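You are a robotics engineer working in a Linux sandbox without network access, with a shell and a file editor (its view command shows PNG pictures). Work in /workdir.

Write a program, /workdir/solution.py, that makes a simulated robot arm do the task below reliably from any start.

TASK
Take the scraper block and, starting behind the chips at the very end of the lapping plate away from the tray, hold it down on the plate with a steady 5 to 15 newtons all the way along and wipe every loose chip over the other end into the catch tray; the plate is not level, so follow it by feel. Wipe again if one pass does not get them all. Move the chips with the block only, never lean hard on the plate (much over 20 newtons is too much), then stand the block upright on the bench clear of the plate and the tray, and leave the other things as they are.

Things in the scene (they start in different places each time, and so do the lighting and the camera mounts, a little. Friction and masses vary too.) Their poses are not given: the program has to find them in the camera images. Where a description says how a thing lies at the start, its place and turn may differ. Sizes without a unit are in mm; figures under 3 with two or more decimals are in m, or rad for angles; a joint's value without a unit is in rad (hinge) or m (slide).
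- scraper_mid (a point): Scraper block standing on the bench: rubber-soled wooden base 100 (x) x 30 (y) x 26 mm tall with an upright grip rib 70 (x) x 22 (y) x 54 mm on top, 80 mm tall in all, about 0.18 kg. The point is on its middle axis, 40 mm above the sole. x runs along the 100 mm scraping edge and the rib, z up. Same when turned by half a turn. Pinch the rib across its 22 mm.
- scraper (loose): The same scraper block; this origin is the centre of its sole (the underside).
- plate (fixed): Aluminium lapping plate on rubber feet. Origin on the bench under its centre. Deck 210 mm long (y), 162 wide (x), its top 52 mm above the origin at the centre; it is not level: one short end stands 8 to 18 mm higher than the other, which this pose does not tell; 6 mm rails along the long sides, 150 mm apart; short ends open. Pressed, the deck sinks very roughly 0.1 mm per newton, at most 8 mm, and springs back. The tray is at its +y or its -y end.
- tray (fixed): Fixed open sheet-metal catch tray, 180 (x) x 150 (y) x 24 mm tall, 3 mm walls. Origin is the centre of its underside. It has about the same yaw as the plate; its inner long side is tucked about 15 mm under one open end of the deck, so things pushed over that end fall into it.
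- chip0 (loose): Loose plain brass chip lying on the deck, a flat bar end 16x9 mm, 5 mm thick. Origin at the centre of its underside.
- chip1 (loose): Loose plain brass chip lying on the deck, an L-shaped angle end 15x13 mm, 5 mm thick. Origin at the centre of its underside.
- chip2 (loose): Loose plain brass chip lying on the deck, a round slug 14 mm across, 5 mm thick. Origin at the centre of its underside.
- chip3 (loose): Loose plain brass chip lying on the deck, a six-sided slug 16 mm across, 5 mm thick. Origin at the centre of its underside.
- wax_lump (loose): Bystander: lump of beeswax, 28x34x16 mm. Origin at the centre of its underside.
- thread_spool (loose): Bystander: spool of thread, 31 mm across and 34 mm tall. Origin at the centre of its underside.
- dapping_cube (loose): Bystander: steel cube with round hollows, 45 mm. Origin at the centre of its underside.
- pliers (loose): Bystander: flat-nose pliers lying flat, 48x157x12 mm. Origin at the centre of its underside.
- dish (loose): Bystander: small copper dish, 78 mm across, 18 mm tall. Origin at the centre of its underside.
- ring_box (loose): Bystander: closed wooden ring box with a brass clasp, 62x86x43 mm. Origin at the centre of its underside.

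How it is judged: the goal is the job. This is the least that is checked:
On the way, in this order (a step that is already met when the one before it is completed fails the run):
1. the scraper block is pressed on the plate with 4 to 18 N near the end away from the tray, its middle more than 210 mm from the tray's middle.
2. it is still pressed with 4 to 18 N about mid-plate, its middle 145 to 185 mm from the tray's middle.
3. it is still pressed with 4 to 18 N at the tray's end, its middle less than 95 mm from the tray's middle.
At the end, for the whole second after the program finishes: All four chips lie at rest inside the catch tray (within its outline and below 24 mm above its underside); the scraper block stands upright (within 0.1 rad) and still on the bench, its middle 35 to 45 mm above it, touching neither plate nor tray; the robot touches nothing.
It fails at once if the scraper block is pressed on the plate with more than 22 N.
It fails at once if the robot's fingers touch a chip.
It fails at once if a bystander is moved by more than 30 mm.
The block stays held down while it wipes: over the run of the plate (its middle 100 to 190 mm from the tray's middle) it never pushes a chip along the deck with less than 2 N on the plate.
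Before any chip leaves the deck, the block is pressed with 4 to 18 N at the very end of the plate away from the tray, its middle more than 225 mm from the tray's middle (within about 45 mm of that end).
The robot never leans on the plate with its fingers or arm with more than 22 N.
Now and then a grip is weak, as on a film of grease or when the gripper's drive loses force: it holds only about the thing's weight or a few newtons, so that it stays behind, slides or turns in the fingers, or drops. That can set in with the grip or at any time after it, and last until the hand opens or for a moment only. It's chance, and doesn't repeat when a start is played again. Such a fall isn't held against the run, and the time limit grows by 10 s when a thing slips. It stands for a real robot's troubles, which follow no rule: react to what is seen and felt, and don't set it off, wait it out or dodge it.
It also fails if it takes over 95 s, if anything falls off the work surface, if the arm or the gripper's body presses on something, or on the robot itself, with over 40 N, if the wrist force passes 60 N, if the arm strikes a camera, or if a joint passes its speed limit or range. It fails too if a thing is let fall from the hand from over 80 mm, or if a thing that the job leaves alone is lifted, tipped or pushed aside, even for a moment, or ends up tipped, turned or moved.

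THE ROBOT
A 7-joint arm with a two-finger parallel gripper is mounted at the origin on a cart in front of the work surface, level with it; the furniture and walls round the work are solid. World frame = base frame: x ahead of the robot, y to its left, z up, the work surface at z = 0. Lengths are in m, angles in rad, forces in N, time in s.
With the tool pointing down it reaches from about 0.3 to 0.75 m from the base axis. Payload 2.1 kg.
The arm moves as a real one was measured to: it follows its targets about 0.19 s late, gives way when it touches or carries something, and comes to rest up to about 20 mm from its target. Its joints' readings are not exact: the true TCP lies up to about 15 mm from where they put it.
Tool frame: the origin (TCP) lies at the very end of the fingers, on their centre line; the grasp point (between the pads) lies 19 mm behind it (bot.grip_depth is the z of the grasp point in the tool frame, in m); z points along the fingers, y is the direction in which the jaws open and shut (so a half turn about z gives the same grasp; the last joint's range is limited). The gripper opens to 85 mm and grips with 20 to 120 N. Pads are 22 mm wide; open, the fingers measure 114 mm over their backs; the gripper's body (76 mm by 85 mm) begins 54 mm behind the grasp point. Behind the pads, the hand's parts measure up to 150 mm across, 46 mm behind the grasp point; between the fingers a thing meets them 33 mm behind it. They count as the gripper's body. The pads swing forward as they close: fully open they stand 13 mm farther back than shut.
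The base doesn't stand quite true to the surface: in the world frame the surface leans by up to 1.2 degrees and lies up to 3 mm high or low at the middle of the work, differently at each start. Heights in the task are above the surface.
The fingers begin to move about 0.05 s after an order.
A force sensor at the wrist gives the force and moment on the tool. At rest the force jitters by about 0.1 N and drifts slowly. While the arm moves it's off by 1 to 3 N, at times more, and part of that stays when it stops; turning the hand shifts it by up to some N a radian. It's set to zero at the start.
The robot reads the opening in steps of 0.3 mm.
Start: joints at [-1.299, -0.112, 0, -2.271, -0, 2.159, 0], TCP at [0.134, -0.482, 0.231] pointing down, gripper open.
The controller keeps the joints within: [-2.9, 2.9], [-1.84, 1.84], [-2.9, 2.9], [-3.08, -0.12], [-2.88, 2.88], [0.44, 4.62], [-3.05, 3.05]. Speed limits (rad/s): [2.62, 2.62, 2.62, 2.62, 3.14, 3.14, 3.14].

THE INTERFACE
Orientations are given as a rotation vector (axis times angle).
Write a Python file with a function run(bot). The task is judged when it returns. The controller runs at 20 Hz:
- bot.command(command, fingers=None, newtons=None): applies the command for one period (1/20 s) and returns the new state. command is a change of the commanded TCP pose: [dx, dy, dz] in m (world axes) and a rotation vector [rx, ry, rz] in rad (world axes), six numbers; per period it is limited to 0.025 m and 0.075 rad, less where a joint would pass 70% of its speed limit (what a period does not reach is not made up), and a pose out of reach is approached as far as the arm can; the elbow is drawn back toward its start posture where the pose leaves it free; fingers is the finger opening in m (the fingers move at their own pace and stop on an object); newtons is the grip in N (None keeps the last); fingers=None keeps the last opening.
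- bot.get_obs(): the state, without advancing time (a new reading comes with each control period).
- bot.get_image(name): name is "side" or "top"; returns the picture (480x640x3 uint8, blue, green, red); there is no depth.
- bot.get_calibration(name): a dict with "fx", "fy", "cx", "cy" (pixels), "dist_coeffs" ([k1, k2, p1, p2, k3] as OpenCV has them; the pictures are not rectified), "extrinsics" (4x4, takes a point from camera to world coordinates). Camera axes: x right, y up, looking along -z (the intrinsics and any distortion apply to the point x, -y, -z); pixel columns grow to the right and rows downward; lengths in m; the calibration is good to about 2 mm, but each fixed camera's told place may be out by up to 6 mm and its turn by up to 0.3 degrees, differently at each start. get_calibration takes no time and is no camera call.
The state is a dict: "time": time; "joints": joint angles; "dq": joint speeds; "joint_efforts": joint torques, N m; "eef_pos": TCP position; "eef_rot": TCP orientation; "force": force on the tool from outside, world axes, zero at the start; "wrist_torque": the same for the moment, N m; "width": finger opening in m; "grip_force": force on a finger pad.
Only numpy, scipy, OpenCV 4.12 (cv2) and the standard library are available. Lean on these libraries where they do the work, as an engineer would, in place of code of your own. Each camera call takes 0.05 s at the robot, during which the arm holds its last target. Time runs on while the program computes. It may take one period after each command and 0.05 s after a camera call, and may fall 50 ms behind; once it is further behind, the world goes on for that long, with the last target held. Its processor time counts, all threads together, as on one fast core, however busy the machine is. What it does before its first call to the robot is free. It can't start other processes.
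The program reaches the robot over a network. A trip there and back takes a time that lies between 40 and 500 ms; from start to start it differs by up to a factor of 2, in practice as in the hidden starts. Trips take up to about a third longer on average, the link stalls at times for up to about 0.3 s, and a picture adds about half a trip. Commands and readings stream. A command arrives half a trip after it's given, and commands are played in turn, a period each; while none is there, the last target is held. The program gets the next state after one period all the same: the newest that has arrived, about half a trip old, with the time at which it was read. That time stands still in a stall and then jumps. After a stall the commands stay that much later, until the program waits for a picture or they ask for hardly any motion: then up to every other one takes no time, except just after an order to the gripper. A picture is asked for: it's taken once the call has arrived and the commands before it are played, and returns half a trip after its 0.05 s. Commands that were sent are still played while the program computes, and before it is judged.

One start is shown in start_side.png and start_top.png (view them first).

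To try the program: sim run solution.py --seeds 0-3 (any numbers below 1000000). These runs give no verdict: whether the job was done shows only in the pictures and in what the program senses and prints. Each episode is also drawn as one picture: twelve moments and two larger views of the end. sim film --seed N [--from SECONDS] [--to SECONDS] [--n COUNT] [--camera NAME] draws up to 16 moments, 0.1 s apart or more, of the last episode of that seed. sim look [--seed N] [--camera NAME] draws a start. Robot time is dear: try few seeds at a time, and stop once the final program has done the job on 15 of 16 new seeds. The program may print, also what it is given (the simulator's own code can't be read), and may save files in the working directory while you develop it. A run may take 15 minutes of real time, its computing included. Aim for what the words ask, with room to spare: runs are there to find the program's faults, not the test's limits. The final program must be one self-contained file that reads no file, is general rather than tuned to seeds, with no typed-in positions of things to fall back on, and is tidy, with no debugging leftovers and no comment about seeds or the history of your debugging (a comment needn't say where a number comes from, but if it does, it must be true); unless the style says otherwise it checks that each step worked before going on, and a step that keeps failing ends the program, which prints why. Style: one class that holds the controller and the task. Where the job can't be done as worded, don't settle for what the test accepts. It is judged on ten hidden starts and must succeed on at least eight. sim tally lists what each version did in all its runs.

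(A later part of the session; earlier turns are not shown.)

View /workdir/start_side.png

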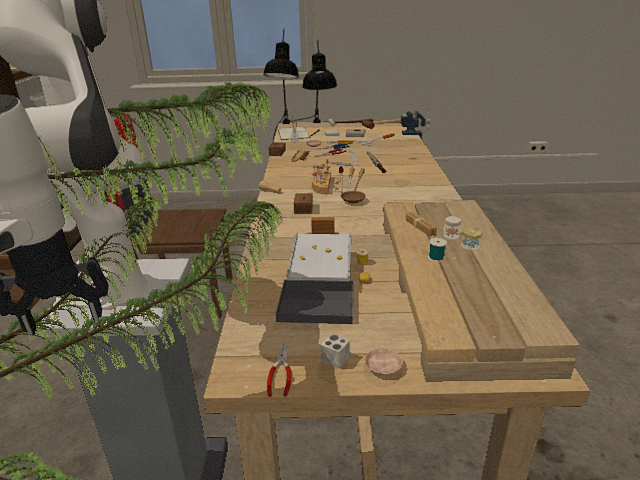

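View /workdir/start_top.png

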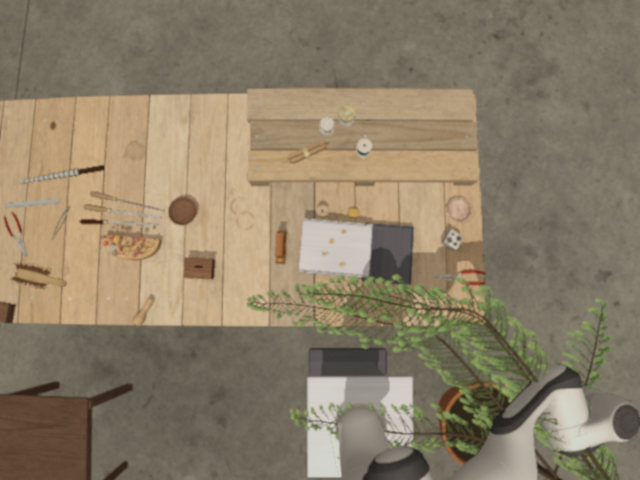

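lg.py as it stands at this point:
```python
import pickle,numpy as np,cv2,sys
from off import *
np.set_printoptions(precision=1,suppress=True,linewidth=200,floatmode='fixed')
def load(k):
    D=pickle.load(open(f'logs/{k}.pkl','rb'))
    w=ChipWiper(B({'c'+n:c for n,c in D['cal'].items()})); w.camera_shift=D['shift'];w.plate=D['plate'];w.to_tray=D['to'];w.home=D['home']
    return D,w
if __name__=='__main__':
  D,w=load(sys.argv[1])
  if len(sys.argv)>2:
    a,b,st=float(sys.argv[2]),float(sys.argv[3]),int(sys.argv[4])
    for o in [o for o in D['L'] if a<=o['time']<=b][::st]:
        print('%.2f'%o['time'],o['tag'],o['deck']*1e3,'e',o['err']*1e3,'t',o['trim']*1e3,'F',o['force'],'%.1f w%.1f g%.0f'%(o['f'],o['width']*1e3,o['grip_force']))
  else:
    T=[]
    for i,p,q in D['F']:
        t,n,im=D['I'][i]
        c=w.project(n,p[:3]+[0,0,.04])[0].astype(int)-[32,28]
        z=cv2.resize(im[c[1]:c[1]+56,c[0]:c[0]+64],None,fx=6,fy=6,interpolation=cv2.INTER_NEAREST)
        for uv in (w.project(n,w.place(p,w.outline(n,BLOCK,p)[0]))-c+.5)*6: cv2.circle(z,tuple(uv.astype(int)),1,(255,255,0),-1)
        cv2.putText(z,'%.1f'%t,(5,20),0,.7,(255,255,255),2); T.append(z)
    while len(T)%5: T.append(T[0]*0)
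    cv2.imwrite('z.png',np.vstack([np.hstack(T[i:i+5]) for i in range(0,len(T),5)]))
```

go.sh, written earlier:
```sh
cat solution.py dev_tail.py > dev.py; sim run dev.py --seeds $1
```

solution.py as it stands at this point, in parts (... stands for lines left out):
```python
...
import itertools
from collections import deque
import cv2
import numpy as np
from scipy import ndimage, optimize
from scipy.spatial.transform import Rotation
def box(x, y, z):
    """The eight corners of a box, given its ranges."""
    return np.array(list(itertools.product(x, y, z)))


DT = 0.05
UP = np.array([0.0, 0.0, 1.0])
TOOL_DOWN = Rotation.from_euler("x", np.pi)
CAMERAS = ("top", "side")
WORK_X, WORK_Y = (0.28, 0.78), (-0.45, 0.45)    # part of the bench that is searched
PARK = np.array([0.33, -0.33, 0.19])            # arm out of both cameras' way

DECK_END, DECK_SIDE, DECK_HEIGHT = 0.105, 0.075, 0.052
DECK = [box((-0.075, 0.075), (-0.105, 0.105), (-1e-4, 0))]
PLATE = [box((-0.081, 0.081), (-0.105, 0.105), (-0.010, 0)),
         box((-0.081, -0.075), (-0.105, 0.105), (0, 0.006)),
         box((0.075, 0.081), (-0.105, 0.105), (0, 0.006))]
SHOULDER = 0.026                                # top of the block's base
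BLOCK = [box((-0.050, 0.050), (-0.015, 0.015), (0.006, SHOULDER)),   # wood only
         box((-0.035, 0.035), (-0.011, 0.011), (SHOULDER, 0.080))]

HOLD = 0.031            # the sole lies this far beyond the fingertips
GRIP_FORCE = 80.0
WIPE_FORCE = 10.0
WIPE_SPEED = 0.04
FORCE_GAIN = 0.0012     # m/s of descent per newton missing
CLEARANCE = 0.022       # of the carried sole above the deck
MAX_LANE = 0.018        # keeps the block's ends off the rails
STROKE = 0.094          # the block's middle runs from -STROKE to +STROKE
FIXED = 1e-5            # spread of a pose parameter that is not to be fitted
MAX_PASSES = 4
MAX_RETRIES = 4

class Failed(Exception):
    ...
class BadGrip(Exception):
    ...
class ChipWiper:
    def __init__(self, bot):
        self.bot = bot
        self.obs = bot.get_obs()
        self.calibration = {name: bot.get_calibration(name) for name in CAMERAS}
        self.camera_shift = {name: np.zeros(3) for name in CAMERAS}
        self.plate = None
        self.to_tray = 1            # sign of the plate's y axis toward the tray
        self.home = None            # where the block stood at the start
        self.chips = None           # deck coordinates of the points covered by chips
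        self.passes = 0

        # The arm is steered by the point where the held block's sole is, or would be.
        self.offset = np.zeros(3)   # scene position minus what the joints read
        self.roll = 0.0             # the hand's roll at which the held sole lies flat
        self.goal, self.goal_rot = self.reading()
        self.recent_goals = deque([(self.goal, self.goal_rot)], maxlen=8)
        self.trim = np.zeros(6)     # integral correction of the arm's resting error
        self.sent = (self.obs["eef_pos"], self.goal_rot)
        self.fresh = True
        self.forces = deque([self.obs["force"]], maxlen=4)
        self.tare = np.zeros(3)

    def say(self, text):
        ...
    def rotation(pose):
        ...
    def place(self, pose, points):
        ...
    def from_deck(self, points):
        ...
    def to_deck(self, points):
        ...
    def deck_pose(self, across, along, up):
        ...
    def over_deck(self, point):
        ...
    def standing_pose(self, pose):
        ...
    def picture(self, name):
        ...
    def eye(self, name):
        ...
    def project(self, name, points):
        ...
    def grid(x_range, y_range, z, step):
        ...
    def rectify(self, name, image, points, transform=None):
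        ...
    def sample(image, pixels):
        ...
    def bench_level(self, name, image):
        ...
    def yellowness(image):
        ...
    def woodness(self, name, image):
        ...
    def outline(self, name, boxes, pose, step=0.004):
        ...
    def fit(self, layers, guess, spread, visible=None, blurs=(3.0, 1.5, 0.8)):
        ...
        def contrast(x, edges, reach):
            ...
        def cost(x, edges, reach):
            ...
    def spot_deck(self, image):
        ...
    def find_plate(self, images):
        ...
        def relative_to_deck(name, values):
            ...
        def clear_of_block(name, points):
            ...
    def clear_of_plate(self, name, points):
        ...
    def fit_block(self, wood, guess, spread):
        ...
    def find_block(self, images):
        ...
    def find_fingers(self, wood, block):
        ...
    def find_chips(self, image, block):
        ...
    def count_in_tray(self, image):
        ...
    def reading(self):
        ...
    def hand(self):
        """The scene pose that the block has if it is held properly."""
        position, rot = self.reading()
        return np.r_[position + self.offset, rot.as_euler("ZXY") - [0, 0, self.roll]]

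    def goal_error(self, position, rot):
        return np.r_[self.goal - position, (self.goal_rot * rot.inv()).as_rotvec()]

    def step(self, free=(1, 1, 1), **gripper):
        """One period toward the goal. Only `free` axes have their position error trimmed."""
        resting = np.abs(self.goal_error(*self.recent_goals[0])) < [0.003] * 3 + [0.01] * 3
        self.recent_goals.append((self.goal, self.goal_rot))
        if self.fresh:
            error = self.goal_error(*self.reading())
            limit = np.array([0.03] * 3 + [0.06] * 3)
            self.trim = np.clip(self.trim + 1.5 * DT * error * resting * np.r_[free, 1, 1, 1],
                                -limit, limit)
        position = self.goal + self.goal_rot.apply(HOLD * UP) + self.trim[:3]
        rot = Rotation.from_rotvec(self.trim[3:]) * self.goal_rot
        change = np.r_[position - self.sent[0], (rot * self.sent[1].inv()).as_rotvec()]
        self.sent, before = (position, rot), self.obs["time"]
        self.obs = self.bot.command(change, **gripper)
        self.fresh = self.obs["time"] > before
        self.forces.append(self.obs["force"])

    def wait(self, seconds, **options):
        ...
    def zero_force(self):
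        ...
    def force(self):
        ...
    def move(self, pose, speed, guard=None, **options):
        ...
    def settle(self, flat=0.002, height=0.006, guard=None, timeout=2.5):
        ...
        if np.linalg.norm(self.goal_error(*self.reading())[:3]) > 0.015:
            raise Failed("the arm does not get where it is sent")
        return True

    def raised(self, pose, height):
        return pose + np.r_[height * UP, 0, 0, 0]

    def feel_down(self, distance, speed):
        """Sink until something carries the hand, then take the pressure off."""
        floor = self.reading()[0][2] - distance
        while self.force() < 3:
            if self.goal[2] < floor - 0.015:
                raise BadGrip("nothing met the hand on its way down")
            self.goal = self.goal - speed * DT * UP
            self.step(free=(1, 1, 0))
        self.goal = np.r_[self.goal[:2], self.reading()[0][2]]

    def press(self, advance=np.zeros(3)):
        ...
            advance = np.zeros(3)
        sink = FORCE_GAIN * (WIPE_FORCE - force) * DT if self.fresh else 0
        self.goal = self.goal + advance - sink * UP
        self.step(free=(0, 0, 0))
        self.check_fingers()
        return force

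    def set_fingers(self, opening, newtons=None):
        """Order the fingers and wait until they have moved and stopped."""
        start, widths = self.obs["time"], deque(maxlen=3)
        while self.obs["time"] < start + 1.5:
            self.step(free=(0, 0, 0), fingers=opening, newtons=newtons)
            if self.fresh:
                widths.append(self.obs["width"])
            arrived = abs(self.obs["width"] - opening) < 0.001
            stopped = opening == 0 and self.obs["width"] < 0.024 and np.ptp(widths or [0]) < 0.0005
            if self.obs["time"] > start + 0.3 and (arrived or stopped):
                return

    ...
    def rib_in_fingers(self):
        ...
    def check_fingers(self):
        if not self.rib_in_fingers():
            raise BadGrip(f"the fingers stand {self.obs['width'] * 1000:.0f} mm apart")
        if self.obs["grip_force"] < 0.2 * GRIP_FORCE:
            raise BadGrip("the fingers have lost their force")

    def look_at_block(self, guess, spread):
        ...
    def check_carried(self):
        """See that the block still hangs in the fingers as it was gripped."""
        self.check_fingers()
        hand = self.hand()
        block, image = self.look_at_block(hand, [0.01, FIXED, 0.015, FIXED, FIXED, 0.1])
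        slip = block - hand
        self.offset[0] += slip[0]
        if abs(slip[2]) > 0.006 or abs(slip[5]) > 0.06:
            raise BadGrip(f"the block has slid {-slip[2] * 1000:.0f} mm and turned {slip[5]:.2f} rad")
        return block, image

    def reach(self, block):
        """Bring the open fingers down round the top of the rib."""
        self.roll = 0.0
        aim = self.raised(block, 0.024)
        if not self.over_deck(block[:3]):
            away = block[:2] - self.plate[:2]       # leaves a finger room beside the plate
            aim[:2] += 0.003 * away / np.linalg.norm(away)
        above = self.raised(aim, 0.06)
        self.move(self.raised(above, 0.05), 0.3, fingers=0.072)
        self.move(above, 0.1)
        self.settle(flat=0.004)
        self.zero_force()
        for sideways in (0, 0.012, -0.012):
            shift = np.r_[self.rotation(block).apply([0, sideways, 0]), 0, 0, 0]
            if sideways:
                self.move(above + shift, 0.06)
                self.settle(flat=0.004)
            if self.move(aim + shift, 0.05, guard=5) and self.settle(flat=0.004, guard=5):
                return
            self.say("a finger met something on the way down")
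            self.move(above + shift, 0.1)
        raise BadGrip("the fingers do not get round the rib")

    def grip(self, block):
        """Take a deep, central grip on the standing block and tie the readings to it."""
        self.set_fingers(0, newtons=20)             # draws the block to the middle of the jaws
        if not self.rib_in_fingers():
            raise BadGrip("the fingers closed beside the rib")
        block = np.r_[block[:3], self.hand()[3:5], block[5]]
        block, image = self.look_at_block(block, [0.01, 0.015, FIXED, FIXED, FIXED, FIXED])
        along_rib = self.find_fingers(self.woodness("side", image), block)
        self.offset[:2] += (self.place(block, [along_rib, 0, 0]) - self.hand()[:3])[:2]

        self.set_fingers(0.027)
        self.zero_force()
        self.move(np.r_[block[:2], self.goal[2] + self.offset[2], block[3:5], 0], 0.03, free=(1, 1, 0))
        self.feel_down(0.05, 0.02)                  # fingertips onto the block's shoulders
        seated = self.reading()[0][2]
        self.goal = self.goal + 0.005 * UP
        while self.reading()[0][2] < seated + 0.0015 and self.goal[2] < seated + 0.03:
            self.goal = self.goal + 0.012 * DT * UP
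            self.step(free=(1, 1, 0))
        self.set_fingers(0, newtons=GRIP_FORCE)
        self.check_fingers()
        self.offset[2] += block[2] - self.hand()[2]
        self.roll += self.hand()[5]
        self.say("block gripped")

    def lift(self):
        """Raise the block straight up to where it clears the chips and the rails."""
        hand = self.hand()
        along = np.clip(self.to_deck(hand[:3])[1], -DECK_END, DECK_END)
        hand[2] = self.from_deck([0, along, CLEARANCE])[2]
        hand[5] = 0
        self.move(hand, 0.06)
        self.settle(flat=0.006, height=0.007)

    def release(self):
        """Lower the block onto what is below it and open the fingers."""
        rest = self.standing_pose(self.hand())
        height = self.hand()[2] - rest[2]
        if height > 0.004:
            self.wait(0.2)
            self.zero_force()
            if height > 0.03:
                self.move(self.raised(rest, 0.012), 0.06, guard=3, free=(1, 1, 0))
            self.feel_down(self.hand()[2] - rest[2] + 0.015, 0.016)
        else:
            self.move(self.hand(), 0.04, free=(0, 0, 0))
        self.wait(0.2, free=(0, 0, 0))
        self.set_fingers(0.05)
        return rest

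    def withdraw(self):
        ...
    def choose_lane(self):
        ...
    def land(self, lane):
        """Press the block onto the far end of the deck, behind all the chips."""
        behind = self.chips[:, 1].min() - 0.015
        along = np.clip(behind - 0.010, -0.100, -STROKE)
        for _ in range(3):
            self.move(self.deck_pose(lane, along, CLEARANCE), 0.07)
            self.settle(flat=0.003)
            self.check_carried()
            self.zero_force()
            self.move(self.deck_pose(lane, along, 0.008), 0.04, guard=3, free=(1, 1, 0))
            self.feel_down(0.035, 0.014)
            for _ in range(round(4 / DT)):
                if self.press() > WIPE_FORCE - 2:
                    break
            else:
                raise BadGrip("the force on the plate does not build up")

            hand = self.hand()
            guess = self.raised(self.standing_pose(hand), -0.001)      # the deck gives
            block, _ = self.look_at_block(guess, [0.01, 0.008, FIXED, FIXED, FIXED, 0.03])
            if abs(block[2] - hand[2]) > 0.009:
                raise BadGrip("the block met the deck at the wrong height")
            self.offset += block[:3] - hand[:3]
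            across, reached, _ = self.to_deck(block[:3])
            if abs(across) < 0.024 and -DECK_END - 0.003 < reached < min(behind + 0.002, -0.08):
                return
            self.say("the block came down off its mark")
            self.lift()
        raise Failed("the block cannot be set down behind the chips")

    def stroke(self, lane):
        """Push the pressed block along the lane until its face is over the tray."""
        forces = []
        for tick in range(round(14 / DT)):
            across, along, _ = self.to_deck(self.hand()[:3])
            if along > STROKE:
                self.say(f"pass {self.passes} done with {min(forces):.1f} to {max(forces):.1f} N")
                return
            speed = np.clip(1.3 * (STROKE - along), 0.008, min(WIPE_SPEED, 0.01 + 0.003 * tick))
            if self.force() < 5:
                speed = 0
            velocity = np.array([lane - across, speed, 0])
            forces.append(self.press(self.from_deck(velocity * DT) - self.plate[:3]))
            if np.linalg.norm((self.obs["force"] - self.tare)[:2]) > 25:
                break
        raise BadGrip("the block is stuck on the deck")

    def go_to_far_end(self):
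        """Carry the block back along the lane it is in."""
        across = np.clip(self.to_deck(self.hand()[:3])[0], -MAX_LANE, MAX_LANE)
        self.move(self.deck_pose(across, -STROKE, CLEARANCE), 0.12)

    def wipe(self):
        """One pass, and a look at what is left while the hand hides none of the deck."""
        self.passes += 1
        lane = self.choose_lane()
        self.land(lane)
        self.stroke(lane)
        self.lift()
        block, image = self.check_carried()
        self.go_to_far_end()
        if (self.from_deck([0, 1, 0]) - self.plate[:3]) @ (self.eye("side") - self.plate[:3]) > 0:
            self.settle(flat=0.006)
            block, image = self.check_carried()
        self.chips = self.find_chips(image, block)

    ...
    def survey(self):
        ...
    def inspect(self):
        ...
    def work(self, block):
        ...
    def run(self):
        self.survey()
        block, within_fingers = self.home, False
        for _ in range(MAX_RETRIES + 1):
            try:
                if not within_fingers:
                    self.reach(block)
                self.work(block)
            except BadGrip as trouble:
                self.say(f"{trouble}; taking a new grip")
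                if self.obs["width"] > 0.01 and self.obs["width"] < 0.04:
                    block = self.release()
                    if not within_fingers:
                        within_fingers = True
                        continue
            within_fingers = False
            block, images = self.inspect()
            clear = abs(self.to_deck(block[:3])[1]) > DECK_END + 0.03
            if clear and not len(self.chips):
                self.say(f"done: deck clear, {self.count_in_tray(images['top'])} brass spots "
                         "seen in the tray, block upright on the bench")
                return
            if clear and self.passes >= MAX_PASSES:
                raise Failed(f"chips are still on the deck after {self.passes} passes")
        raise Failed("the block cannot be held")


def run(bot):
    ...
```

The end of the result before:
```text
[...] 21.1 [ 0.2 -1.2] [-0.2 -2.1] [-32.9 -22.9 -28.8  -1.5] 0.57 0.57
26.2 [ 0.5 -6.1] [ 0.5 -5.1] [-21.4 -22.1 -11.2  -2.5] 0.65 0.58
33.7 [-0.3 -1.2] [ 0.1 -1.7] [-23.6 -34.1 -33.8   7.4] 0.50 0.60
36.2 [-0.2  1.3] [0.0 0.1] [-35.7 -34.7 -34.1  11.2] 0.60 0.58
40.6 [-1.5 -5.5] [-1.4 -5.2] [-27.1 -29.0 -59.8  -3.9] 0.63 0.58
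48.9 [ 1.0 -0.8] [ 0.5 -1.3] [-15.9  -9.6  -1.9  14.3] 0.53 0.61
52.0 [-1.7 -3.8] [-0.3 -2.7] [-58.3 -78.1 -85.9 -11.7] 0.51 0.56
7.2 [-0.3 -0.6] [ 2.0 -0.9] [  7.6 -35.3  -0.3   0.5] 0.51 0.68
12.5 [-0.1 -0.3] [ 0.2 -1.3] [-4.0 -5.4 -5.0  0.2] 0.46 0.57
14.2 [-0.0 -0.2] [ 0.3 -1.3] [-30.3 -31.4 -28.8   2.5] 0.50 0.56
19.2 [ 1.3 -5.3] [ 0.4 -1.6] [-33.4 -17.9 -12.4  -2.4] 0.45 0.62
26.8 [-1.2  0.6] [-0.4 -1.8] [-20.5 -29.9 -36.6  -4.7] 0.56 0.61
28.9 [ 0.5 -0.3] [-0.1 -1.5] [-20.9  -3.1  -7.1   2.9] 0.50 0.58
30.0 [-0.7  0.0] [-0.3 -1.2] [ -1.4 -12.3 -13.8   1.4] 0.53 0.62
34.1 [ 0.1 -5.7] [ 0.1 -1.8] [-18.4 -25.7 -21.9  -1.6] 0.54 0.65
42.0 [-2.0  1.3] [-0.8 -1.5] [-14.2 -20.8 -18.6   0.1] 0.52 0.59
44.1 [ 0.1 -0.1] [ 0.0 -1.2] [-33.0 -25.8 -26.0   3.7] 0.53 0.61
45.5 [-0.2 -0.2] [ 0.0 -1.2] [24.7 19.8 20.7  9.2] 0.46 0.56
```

```bash
cd /workdir; cat > v.py <<'E'
from lg import *
def dark(w,n,f):
    b=np.log(f[...,0]+15); lv=w.bench_level(n,b)
    return np.clip((lv-b)/1.0,0,1)
def mk(z0,top,sh): return [box((-.05+sh,.05-sh),(-.015+sh,.015-sh),(z0,.026)),box((-.035+sh,.035-sh),(-.011+sh,.011-sh),(.026,top))]
data=[]
for k in ('330991','341040'):
  D,w=load(k)
  for i,p,q in D['F'][1:-1]:
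    t,n,im=D['I'][i]; f=im.astype(np.float32); data.append((w,p,w.woodness(n,f),dark(w,n,f),t,D,im))
sp=[.01,FIXED,.015,FIXED,FIXED,.1]
T=[]
for w,p,wo,da,t,D,im in data:
    o=min(D['L'],key=lambda o:abs(o['time']-t+.1))
    A=mk(0,.079,.001);Bk=mk(.009,.079,.001)
    a=w.fit([('side',A,da)],p,sp,w.clear_of_plate); b=w.fit([('side',Bk,wo)],p,sp,w.clear_of_plate); c=w.fit([('side',A,da),('side',Bk,wo)],p,sp,w.clear_of_plate)
    print('%.1f'%t,(a[0]-p)[[0,2]]*1e3,(b[0]-p)[[0,2]]*1e3,(c[0]-p)[[0,2]]*1e3,np.array([a[0][5],b[0][5],c[0][5],o['hand'][5]])*1e3,'%.2f %.2f'%(a[1],b[1]))
    p=c[0];n='side'
    c=w.project(n,p[:3]+[0,0,.04])[0].astype(int)-[32,28]
    z=cv2.resize(im[c[1]:c[1]+56,c[0]:c[0]+64],None,fx=6,fy=6,interpolation=cv2.INTER_NEAREST)
    for M in (A,Bk):
      for uv in (w.project(n,w.place(p,w.outline(n,M,p)[0]))-c+.5)*6: cv2.circle(z,tuple(uv.astype(int)),1,(255,255,0),-1)
    cv2.putText(z,'%.1f'%t,(5,20),0,.7,(255,255,255),2); T.append(z)
while len(T)%5: T.append(T[0]*0)
cv2.imwrite('z.png',np.vstack([np.hstack(T[i:i+5]) for i in range(0,len(T),5)]))
E
OMP_NUM_THREADS=1 python3 v.py
```

View /workdir/z.png

```text
5.9 [ 1.1 -2.5] [ 1.1 -2.5] [ 1.2 -2.5] [-17.8 -15.7 -16.6   1.4] 0.43 0.63
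11.4 [0.0 1.6] [0.1 2.0] [0.1 1.7] [-40.0 -42.6 -42.0   1.3] 0.56 0.67
12.8 [-0.3  1.9] [-0.5  0.8] [-0.4  1.5] [-32.5 -26.3 -31.6   0.2] 0.66 0.68
16.5 [ 2.8 -1.0] [ 2.9 -2.7] [ 3.0 -2.0] [-28.2 -28.0 -30.6  -7.0] 0.55 0.66
20.0 [ 0.2 -0.3] [ 0.2 -1.1] [ 0.3 -0.7] [-31.7 -30.6 -33.3  -9.0] 0.67 0.67
21.1 [ 0.2 -1.5] [ 0.2 -2.2] [ 0.2 -1.9] [-31.8 -30.4 -30.5  -1.5] 0.66 0.67
26.2 [ 1.0 -4.6] [ 1.5 -4.1] [ 1.1 -4.4] [-25.8 -36.2 -29.0  -2.5] 0.68 0.68
33.7 [-0.2 -1.1] [-0.2 -2.1] [-0.2 -1.8] [-19.5 -24.8 -23.7   7.4] 0.52 0.63
36.2 [-0.4  1.3] [-0.1  0.9] [-0.2  1.1] [-22.2 -28.9 -26.0  11.2] 0.65 0.66
40.6 [-1.3 -4.8] [-1.1 -4.8] [-1.9 -4.3] [-26.7 -31.3 -14.3  -3.9] 0.67 0.67
48.9 [ 0.9 -1.2] [ 0.6 -1.1] [ 0.7 -1.2] [-12.4  -9.6  -9.2  14.3] 0.55 0.66
52.0 [-1.7 -3.4] [-1.2 -3.2] [-1.5 -3.3] [-45.8 -56.5 -51.0 -11.7] 0.56 0.67
7.2 [0.0 0.9] [1.7 0.8] [0.2 1.3] [  0.0 -33.5  -2.4   0.5] 0.55 0.71
12.5 [-0.4 -0.6] [-0.6 -1.7] [-0.5 -1.2] [-6.8 -3.2 -5.1  0.2] 0.51 0.61
14.2 [ 0.3 -0.5] [ 0.4 -2.1] [ 0.3 -1.3] [-23.0 -24.0 -22.8   2.5] 0.53 0.62
19.2 [ 0.3 -6.5] [ 0.0 -1.9] [ 0.2 -2.5] [-12.5 -14.8 -17.2  -2.4] 0.49 0.67
26.8 [-1.5 -0.4] [-0.7 -2.3] [-1.3 -1.4] [-16.2 -32.1 -20.9  -4.7] 0.63 0.70
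28.9 [ 1.0 -0.9] [ 0.5 -2.2] [ 0.8 -1.6] [-17.1 -12.0 -15.4   2.9] 0.55 0.62
30.0 [-0.5 -0.3] [-0.3 -1.6] [-0.5 -0.9] [ -3.1 -14.4  -5.1   1.4] 0.59 0.67
34.1 [-0.2 -4.0] [-0.1 -2.2] [-0.1 -2.6] [-11.6 -21.0 -18.3  -1.6] 0.57 0.71
42.0 [-1.5  0.3] [-0.7 -2.0] [-1.2 -1.2] [ -8.5 -21.6 -13.3   0.1] 0.61 0.69
44.1 [ 0.0 -0.3] [ 0.2 -1.8] [ 0.1 -1.2] [-21.9 -22.5 -19.8   3.7] 0.56 0.65
45.5 [ 0.3 -0.4] [ 0.1 -2.1] [ 0.2 -1.1] [12.9  4.8 12.5  9.2] 0.50 0.60
```

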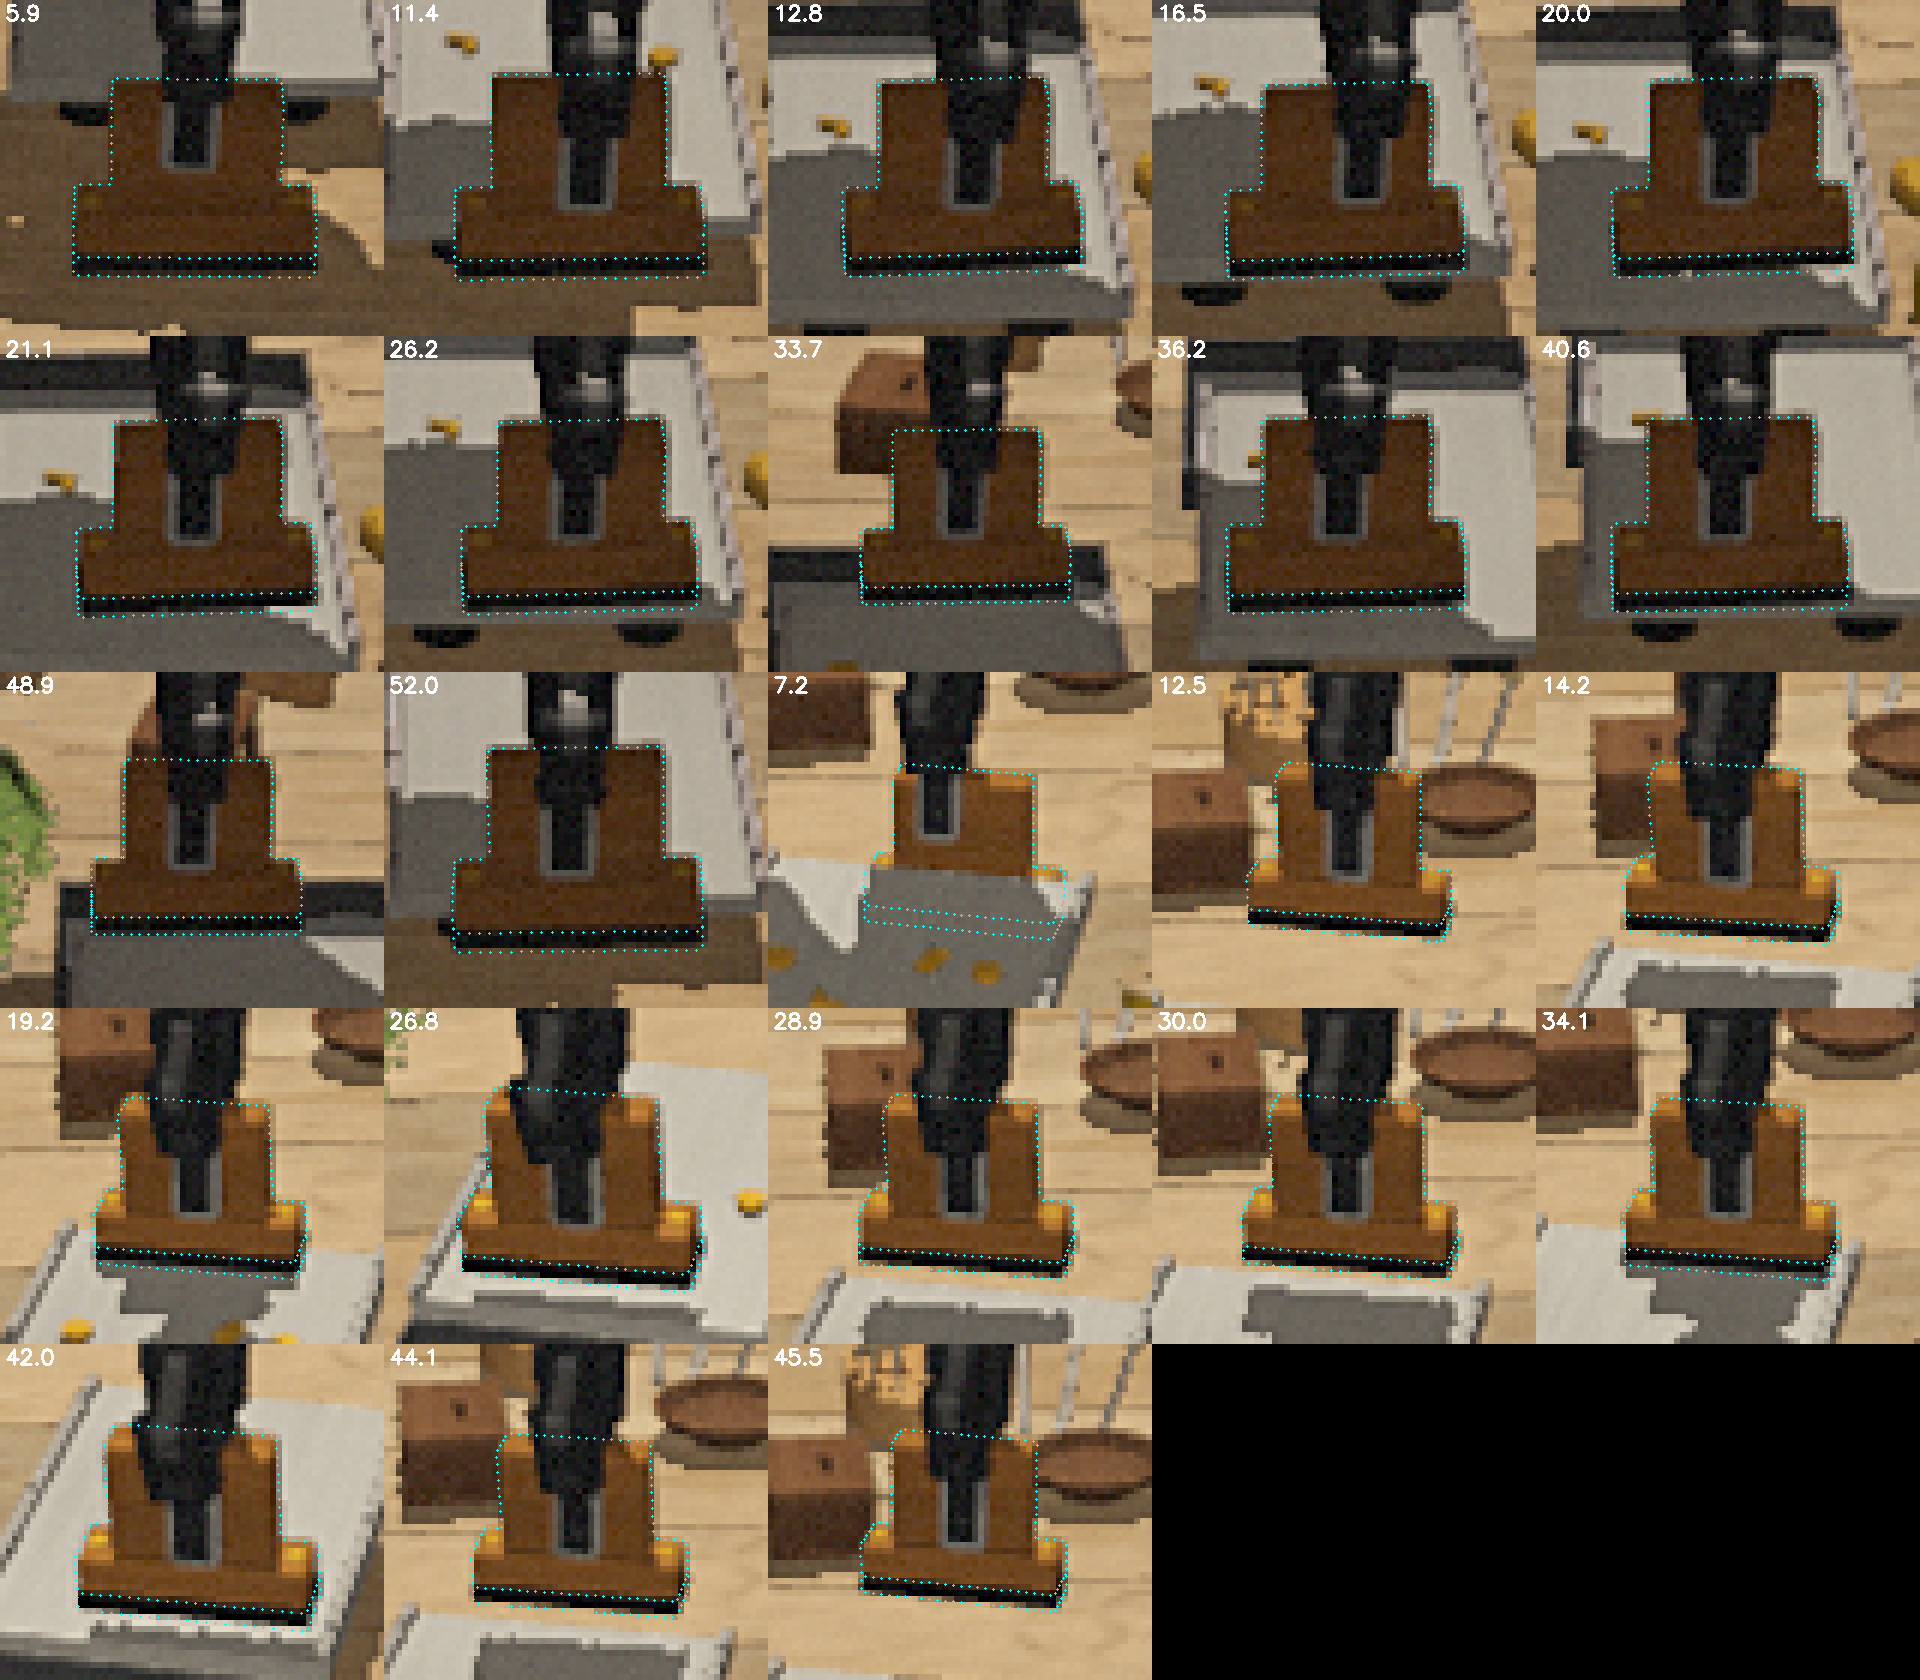

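```bash
cd /workdir; python3 - <<'E'
s=open('solution.py').read()
def rep(a,b):
    global s
    assert s.count(a)==1,a
    s=s.replace(a,b)
def between(a,b,new):
    global s
    i=s.index(a); j=s.index(b,i); s=s[:i]+new+s[j:]
between('SHOULDER = 0.026','HOLD = ','''# The block's wood as it shows: without the rubber sole and the rounded edges.
BLOCK = [box((-0.049, 0.049), (-0.014, 0.014), (0.009, 0.026)),
         box((-0.034, 0.034), (-0.010, 0.010), (0.026, 0.079))]

''')
rep('WIPE_SPEED = 0.04\nFORCE_GAIN = 0.0012     # m/s of descent per newton missing\n','''WIPE_SPEED = 0.032
FORCE_P = 0.0004        # m of descent per newton missing
FORCE_I = 0.0017        # m/s of descent per newton missing
''')
rep("        self.passes = 0\n","        self.passes = 0\n        self.holding = False\n")
rep("        self.tare = np.zeros(3)\n","        self.tare = np.zeros(3)\n        self.force_error = 0.0\n")
between('    def step(self, free','        position = self.goal + self.goal_rot','''    def step(self, free=(1, 1, 1), **gripper):
        """One period toward the goal. Only `free` axes have their position error trimmed."""
        travel = np.abs(self.goal_error(*self.recent_goals[0]))
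        self.recent_goals.append((self.goal, self.goal_rot))
        if self.fresh and np.linalg.norm(travel[:3]) < 0.035:
            error = self.goal_error(*self.reading())
            if not any(free):       # a pressed sole settles its own tilt
                error[3:] -= np.clip(error[3:], -0.012, 0.012)
            resting = travel < [0.003] * 3 + [0.01] * 3
            limit = np.array([0.03] * 3 + [0.06] * 3)
            self.trim = np.clip(self.trim + 1.5 * DT * error * resting * np.r_[free, 1, 1, 1],
                                -limit, limit)
''')
between('    def feel_down','    def set_fingers','''    def drop_lift_trim(self):
        """What it took to lift the arm against its joints' friction is too much going down."""
        self.trim[2] = min(self.trim[2], 0)

    def feel_down(self, distance, speed):
        """Sink until something pushes back and the hand stops."""
        self.drop_lift_trim()
        heights = deque([self.reading()[0][2]], maxlen=4)
        floor = heights[0] - distance
        while self.force() < 3 or len(heights) < 4 or np.ptp(heights) > 0.001:
            if self.goal[2] < floor - 0.015:
                raise BadGrip("nothing met the hand on its way down")
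            if self.force() < 8:
                self.goal = self.goal - speed * DT * UP
            self.step(free=(1, 1, 0))
            heights.append(self.reading()[0][2])

    def relax(self):
        """Stop pushing: make the goal where the hand is."""
        self.goal = self.reading()[0]
        self.wait(0.3, free=(0, 0, 0))

    def press(self, velocity=(0, 0, 0)):
        """One period of holding the block down while moving over the deck."""
        self.goal = self.goal + self.from_deck(np.multiply(velocity, DT)) - self.plate[:3]
        if self.fresh:
            error = WIPE_FORCE - self.force()
            self.goal[2] -= FORCE_P * (error - self.force_error) + FORCE_I * error * DT
            self.force_error = error
        self.step(free=(0, 0, 0))

''')
between('    def reach(self','        self.offset[:2] += (self.place','''    def reach(self, block):
        """Bring the open fingers down round the top of the rib."""
        self.roll = 0.0
        aim = self.raised(block, 0.03)
        if not self.over_deck(block[:3]):
            away = block[:2] - self.plate[:2]       # leaves a finger room beside the plate
            aim[:2] += 0.002 * away / np.linalg.norm(away)
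        above = self.raised(aim, 0.055)
        self.move(self.raised(above, 0.05), 0.3, fingers=0.074)
        self.move(above, 0.1)
        for sideways in (0, -0.012, 0.012):
            shift = np.r_[self.rotation(block).apply([0, sideways, 0]), 0, 0, 0]
            if sideways:
                self.say("a finger met something on the way down")
                self.move(self.raised(self.hand(), 0.03), 0.1)
                self.move(above + shift, 0.06)
            self.settle(flat=0.004)
            self.zero_force()
            if self.move(aim + shift, 0.05, guard=5) and self.settle(flat=0.005, guard=5):
                return
        raise BadGrip("the fingers do not get round the rib")

    def centre(self, block):
        """Pinch the rib lightly, which draws the block to the middle of the jaws."""
        aim = np.r_[self.hand()[:2], block[2] + 0.012, block[3:5], 0]
        for _ in range(3):
            self.drop_lift_trim()
            self.move(aim, 0.04, guard=6, fingers=0.056)
            self.settle(flat=0.004, guard=6)
            self.zero_force()
            self.set_fingers(0, newtons=30)
            if self.obs["width"] < 0.017:
                raise BadGrip("the fingers closed beside the rib")
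            if self.obs["width"] < 0.023:
                return
            self.say("the block sits askew in the jaws")
            jaws = self.rotation(block).apply([0, 1, 0])
            aim[:3] += 0.007 * np.sign(jaws @ (self.obs["force"] - self.tare)) * jaws
            self.set_fingers(0.056)
        raise BadGrip("the fingers do not close flat on the rib")

    def grip(self, block):
        """Take a deep, central grip on the standing block and tie the readings to it."""
        self.centre(block)
        block = np.r_[block[:3], self.hand()[3:5], block[5]]
        block, image = self.look_at_block(block, [0.01, 0.015, FIXED, FIXED, FIXED, FIXED])
        along_rib = self.find_fingers(self.woodness("side", image), block)
''')
between('        self.feel_down(0.05, 0.02)','        self.offset[2] += block[2]','''        self.wait(0.2, free=(1, 1, 0))
        self.feel_down(0.04, 0.016)                 # fingertips onto the block's shoulders
        seated = self.reading()[0][2]
        self.goal[2] = seated + 0.004               # back off, so the rib's top stays free
        while self.reading()[0][2] < seated + 0.0012 and self.goal[2] < seated + 0.03:
            self.goal = self.goal + 0.012 * DT * UP
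            self.step(free=(1, 1, 0))
        self.wait(0.3, free=(1, 1, 0))
        self.set_fingers(0, newtons=GRIP_FORCE)
        self.holding = True
        self.check_fingers()
''')
rep('''        self.move(hand, 0.06)
        self.settle(flat=0.006, height=0.007)''','''        self.trim[2] = 0.008        # about what the joints' friction holds back
        self.move(hand, 0.06)
        self.settle(flat=0.006, height=0.007)''')
between('        height = self.hand()[2] - rest[2]','        return rest','''        if self.hand()[2] > rest[2] + 0.004:
            self.wait(0.2)
            self.zero_force()
            self.drop_lift_trim()
            if self.hand()[2] > rest[2] + 0.03:
                self.move(self.raised(rest, 0.012), 0.05, guard=4, free=(1, 1, 0))
            self.feel_down(self.hand()[2] - rest[2] + 0.015, 0.016)
        self.relax()
        self.set_fingers(0.056)
        self.holding = False
''')
between('            self.move(self.deck_pose(lane, along, 0.008)','            else:\n                raise BadGrip("the force on','''            self.drop_lift_trim()
            self.move(self.deck_pose(lane, along, 0.008), 0.025, guard=3, free=(1, 1, 0))
            self.feel_down(0.035, 0.012)
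            self.force_error = WIPE_FORCE - self.force()
            for _ in range(round(4 / DT)):
                self.press()
                if self.force() > WIPE_FORCE - 2:
                    break
''')
rep('''off its mark")
''','''off its mark")
            self.relax()
''')
between('    def stroke(self','    def go_to_far_end','''    def stroke(self, lane):
        """Push the pressed block along the lane until its face is over the tray."""
        forces = []
        for tick in range(round(15 / DT)):
            across, along, _ = self.to_deck(self.hand()[:3])
            if along > STROKE:
                self.passes += 1
                self.say(f"pass {self.passes} made with {min(forces):.1f} to {max(forces):.1f} N")
                return
            speed = np.clip(1.3 * (STROKE - along), 0.008, min(WIPE_SPEED, 0.01 + 0.002 * tick))
            self.press([0.8 * (lane - across), speed * (4 < self.force() < 17), 0])
            forces.append(self.force())
            self.check_fingers()
            if np.linalg.norm((self.obs["force"] - self.tare)[:2]) > 25:
                break
        raise BadGrip("the block is stuck on the deck")

    def draw_back(self):
        """Draw the pressed block off the chips it was pushing."""
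        target = max(self.to_deck(self.hand()[:3])[1] - 0.006, -0.085)
        self.goal[:2] = self.reading()[0][:2]
        for _ in range(round(1.5 / DT)):
            if self.to_deck(self.hand()[:3])[1] < target:
                break
            self.press([0, -0.025, 0])

''')
rep('''        self.passes += 1
        lane = self.choose_lane()
        self.land(lane)
        self.stroke(lane)
''','''        lane = self.choose_lane()
        self.land(lane)
        try:
            self.stroke(lane)
        except BadGrip:
            self.draw_back()
            raise
        self.relax()
''')
rep("abs(slip[5]) > 0.06","abs(slip[5]) > 0.09")
rep("abs(slip[2]) > 0.006","abs(slip[2]) > 0.007")
rep("0.2 * GRIP_FORCE","0.5 * GRIP_FORCE")
between('                if self.obs["width"] > 0.01 and','            within_fingers = False\n','''                if self.holding and self.obs["width"] > 0.01:
                    block = self.release()
                    within_fingers = len(self.chips) or self.over_deck(block[:3])
                    if within_fingers:
                        continue
                self.holding = False
                self.set_fingers(0.056)
''')
s=s.replace("self.goal[2] = seated + 0.004               #","self.goal = np.r_[self.goal[:2], seated + 0.004]    #").replace("self.goal[:2] = self.reading()[0][:2]","self.goal = np.r_[self.reading()[0][:2], self.goal[2]]")
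open('solution.py','w').write(s)
E
sh go.sh 1,4,7,11
```

```text
seed 1: ran (54.61 s, 0.8 s of it while the program computed)
  peaks (forces smoothed over 0.04 s; joint_speed as a share of its limit): {'wrist_N': 10.74, 'joint_speed': 0.34}
  printed:
      0.3 s    fit ['top', 'side'] d=[  0.7   1.6   1.5 185.1  -2.    3.2] deck=[  -1.2 -164.2  -60. ] q=0.79 off=[0. 0. 0.]
      0.3 s    chips n=157 (array([-54., -80.]), array([56., 14.]))
      7.4 s    fit ['side'] d=[-2.   7.7 -0.  -0.  -0.  -0. ] deck=[  -1.2 -172.1  -60.5] q=0.67 off=[0. 0. 0.]
      7.4 s    finger -5
     10.5 s  block gripped
     12.1 s    fit ['side'] d=[-6.3 -0.   1.  -0.  -0.  31.7] deck=[  -0.4 -178.6   15.2] q=0.66 off=[-8.   8.5 -3.5]
     13.6 s    fit ['side'] d=[ 2.2 -0.   0.7 -0.  -0.  22. ] deck=[ 12.  -99.3  21.5] q=0.63 off=[-14.3   8.5  -3.5]
     16.1 s    fit ['side'] d=[-1.4  2.9 -0.  -0.  -0.  34.1] deck=[   8.4 -103.1   -1.2] q=0.67 off=[-12.1   8.5  -3.5]
     23.7 s  pass 1 made with 6.8 to 11.7 N
     24.9 s    fit ['side'] d=[ 2.8 -0.   1.6 -0.  -0.  24. ] deck=[19.9 93.6 19.1] q=0.65 off=[-13.5  11.4  -4.4]
     27.7 s    fit ['side'] d=[-2.8 -0.   0.3 -0.  -0.  38.2] deck=[ 14.7 -95.2  22.7] q=0.63 off=[-10.8  11.4  -4.4]
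     27.7 s    chips n=56 (array([-54., -12.]), array([-42.,   6.]))
     28.8 s    fit ['side'] d=[-1.3 -0.   1.  -0.  -0.  47.2] deck=[-19.9 -92.3  24.3] q=0.63 off=[-13.5  11.4  -4.4]
     31.6 s    fit ['side'] d=[ 0.9  1.5 -0.  -0.  -0.  35.5] deck=[-21.5 -93.9  -1.1] q=0.68 off=[-14.9  11.4  -4.4]
     39.2 s  pass 2 made with 8.1 to 11.0 N
     41.5 s    fit ['side'] d=[ 0.2 -0.   0.9 -0.  -0.  34.5] deck=[-12.5  93.2  23.1] q=0.68 off=[-14.   12.8  -4.6]
     43.9 s    fit ['side'] d=[ 0.5 -0.  -0.2 -0.  -0.  38.3] deck=[-19.7 -93.9  23.1] q=0.66 off=[-13.7  12.8  -4.6]
     43.9 s    chips n=0 
     46.1 s    fit ['side'] d=[-1.4 -0.  -0.7 -0.  -0.  45.8] deck=[  -2.  -166.3   16.8] q=0.67 off=[-13.2  12.8  -4.6]
     49.3 s  block put back
     53.1 s    fit ['top', 'side'] d=[ 0.1  2.6  1.7 10.7 -1.3  2.5] deck=[   1.2 -160.4  -59.6] q=0.80 off=[-14.6  12.8  -4.6]
     53.1 s    chips n=0 
     53.1 s  done: deck clear, 2 brass spots seen in the tray, block upright on the bench
    log 385604 tray -1 [0.534 0.099 0.052 0.266 0.058 0.008]
seed 4: ran (52.78 s, 1.06 s of it while the program computed)
  peaks (forces smoothed over 0.04 s; joint_speed as a share of its limit): {'wrist_N': 11.1, 'joint_speed': 0.41}
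  printed:
      0.2 s    fit ['top', 'side'] d=[ 1.9 -3.4  0.2 89.4  0.4  2.8] deck=[   1.9 -164.3  -41.2] q=0.71 off=[0. 0. 0.]
      0.2 s    chips n=140 (array([-48., -28.]), array([54., 46.]))
      6.7 s    fit ['side'] d=[ 0.3  1.1 -0.  -0.  -0.  -0. ] deck=[   1.8 -163.2  -41.3] q=0.56 off=[0. 0. 0.]
      6.7 s    finger -19
      9.5 s  block gripped
     10.9 s    fit ['side'] d=[-1.2 -0.   0.8 -0.  -0.  -1.6] deck=[   5.9 -159.3   25. ] q=0.63 off=[-17.6  10.4  -7.3]
     13.1 s    fit ['side'] d=[ 0.1 -0.  -0.5 -0.  -0.  -6.8] deck=[  7.  -94.6  22.2] q=0.66 off=[-18.8  10.4  -7.3]
     15.9 s    fit ['side'] d=[-0.5  1.  -0.  -0.  -0.   0.2] deck=[  8.5 -93.   -1. ] q=0.66 off=[-18.7  10.4  -7.3]
     23.3 s  pass 1 made with 8.2 to 11.0 N
     25.3 s    fit ['side'] d=[-2.5 -0.  -0.5 -0.  -0.   4.1] deck=[14.4 97.7 20.8] q=0.69 off=[-19.2  11.3  -8.2]
     26.9 s    chips n=40 (array([-56.,  12.]), array([-44.,  24.]))
     29.9 s    fit ['side'] d=[ 1.7 -0.  -0.3 -0.  -0.   6.8] deck=[-18.8 -94.   22.1] q=0.65 off=[-21.7  11.3  -8.2]
     32.7 s    fit ['side'] d=[-0.6  1.3 -0.  -0.  -0.   8.7] deck=[-17.1 -92.9  -1.1] q=0.67 off=[-20.   11.3  -8.2]
     39.7 s  pass 2 made with 7.3 to 10.8 N
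     42.1 s    fit ['side'] d=[-4.3 -0.  -0.6 -0.  -0.   3.5] deck=[-18.   98.9  22.2] q=0.57 off=[-20.6  12.6  -8.4]
     43.8 s    chips n=0 
     45.5 s    fit ['side'] d=[ 7.1 -0.  -1.1 -0.  -0.  -3.6] deck=[   4.6 -158.6   27.6] q=0.65 off=[-24.9  12.6  -8.4]
     48.5 s  block put back
     51.2 s    fit ['top', 'side'] d=[  0.   -6.    0.2 -83.9   0.2   0.1] deck=[   4.6 -166.3  -41. ] q=0.73 off=[-17.8  12.6  -8.4]
     51.2 s    chips n=0 
     51.2 s  done: deck clear, 2 brass spots seen in the tray, block upright on the bench
    log 380394 tray 1 [ 0.529  0.095  0.052 -0.257  0.065 -0.005]
seed 7: ran (55.74 s, 1.39 s of it while the program computed)
  peaks (forces smoothed over 0.04 s; joint_speed as a share of its limit): {'wrist_N': 11.61, 'joint_speed': 0.38}
  printed:
      0.2 s    fit ['top', 'side'] d=[ -0.5   1.6   2.  -84.    3.5   1. ] deck=[   3.1 -159.6  -60.6] q=0.72 off=[0. 0. 0.]
      0.2 s    chips n=144 (array([-52., -50.]), array([52., 26.]))
      7.5 s    fit ['side'] d=[ 0.   1.5 -0.  -0.  -0.  -0. ] deck=[   2.9 -161.1  -60.7] q=0.35 off=[0. 0. 0.]
      7.5 s    finger -13
     10.2 s  block gripped
     12.1 s    fit ['side'] d=[  0.7  -0.    1.6  -0.   -0.  -46.9] deck=[  11.7 -169.4   13.6] q=0.34 off=[-12.6   2.8  -8.9]
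     13.8 s    fit ['side'] d=[-0.6 -0.   1.6 -0.  -0.  -6.6] deck=[  6.  -93.5  24.2] q=0.42 off=[-11.8   2.8  -8.9]
     17.6 s    fit ['side'] d=[ -1.9   0.6  -0.   -0.   -0.  -17.2] deck=[  2.9 -91.2  -1. ] q=0.52 off=[-12.5   2.8  -8.9]
     25.2 s  pass 1 made with 8.2 to 12.4 N
     26.7 s    fit ['side'] d=[ -0.8  -0.    2.   -0.   -0.  -13.2] deck=[11.7 90.2 19.8] q=0.57 off=[-14.5   3.1  -4. ]
     29.0 s    fit ['side'] d=[ -1.1  -0.    0.4  -0.   -0.  -20.2] deck=[  5.6 -94.5  24.8] q=0.43 off=[-15.2   3.1  -4. ]
     29.0 s    chips n=40 (array([-56., -18.]), array([-48.,   0.]))
     30.5 s    fit ['side'] d=[ -0.2  -0.    1.   -0.   -0.  -15.7] deck=[-16.1 -93.7  23. ] q=0.50 off=[-16.3   3.1  -4. ]
     33.6 s    fit ['side'] d=[  0.1   2.1  -0.   -0.   -0.  -22.7] deck=[-21.5 -92.5  -1.1] q=0.52 off=[-16.6   3.1  -4. ]
     41.1 s  pass 2 made with 8.1 to 12.6 N
     42.9 s    fit ['side'] d=[ -1.6  -0.    1.7  -0.   -0.  -28.3] deck=[-13.6  90.5  20.9] q=0.60 off=[-16.5   5.1  -4.1]
     45.8 s    fit ['side'] d=[  1.8  -0.   -1.9  -0.   -0.  -11.5] deck=[-15.7 -94.6  22.2] q=0.50 off=[-18.2   5.1  -4.1]
     45.8 s    chips n=0 
     47.2 s    fit ['side'] d=[ -2.4  -0.    0.7  -0.   -0.  -37.2] deck=[   0.3 -165.2   18.2] q=0.34 off=[-16.4   5.1  -4.1]
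     50.2 s  block put back
     54.2 s    fit ['top', 'side'] d=[ -1.1   0.9   1.7 -44.1   4.3   2.3] deck=[  -2.  -162.1  -61. ] q=0.72 off=[-18.8   5.1  -4.1]
     54.2 s    chips n=0 
     54.2 s  done: deck clear, 4 brass spots seen in the tray, block upright on the bench
    log 347268 tray -1 [ 0.545  0.139  0.052 -0.161  0.065 -0.017]
seed 11: ran (50.0 s, 1.12 s of it while the program computed)
  peaks (forces smoothed over 0.04 s; joint_speed as a share of its limit): {'wrist_N': 10.93, 'joint_speed': 0.36}
  printed:
      0.2 s    fit ['top', 'side'] d=[ -8.2  -1.2   0.5 406.8   0.9  -1.7] deck=[   0.3 -167.   -44. ] q=0.53 off=[0. 0. 0.]
      0.2 s    chips n=148 (array([-60.,   2.]), array([46., 34.]))
      5.8 s    fit ['side'] d=[-0.2  0.1 -0.  -0.  -0.  -0. ] deck=[   0.1 -166.9  -44. ] q=0.51 off=[0. 0. 0.]
      5.8 s    finger -17
      9.3 s  block gripped
     10.6 s    fit ['side'] d=[ -2.7  -0.    0.3  -0.   -0.  -22.3] deck=[   3.4 -164.    23.6] q=0.55 off=[-15.4   5.6  -0.9]
     12.4 s    fit ['side'] d=[ -0.8  -0.    0.5  -0.   -0.  -20. ] deck=[-13.6 -95.4  22.9] q=0.53 off=[-18.1   5.6  -0.9]
     15.5 s    fit ['side'] d=[ -0.1  -0.6  -0.   -0.   -0.  -20.5] deck=[-16.8 -95.3  -1. ] q=0.55 off=[-18.9   5.6  -0.9]
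     22.9 s  pass 1 made with 8.2 to 11.3 N
     24.6 s    fit ['side'] d=[ -2.5  -0.   -0.8  -0.   -0.  -13.6] deck=[-10.9  98.1  19.2] q=0.56 off=[-19.    5.   -0.3]
     26.2 s    chips n=42 (array([36., 20.]), array([46., 34.]))
     28.0 s    fit ['side'] d=[  2.8  -0.   -0.3  -0.   -0.  -15.4] deck=[ 19.2 -94.   21.5] q=0.56 off=[-21.5   5.   -0.3]
     30.7 s    fit ['side'] d=[ -0.7   1.7  -0.   -0.   -0.  -20.7] deck=[ 20.1 -91.9  -1.1] q=0.56 off=[-18.7   5.   -0.3]
     38.0 s  pass 2 made with 6.1 to 10.9 N
     39.4 s    fit ['side'] d=[ -2.   -0.   -1.   -0.   -0.  -11.5] deck=[21.6 98.8 18.3] q=0.54 off=[-19.4   6.6  -1. ]
     41.0 s    chips n=0 
     42.6 s    fit ['side'] d=[  2.8  -0.   -0.6  -0.   -0.  -20.5] deck=[   2.1 -160.7   24.8] q=0.55 off=[-21.4   6.6  -1. ]
     45.7 s  block put back
     48.5 s    fit ['top', 'side'] d=[ -10.9   -1.5    0.4 -132.4    0.8   -1. ] deck=[   1.5 -166.9  -44.1] q=0.55 off=[-18.6   6.6  -1. ]
     48.5 s    chips n=0 
     48.5 s  done: deck clear, 4 brass spots seen in the tray, block upright on the bench
    log 325908 tray 1 [ 0.517  0.103  0.052 -0.28   0.045  0.004]
seed 1 drawn, picture: /workdir/pics/film_20_1.png
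seed 4 drawn, picture: /workdir/pics/film_20_4.png
seed 7 drawn, picture: /workdir/pics/film_20_7.png
seed 11 drawn, picture: /workdir/pics/film_20_11.png
4 run
```

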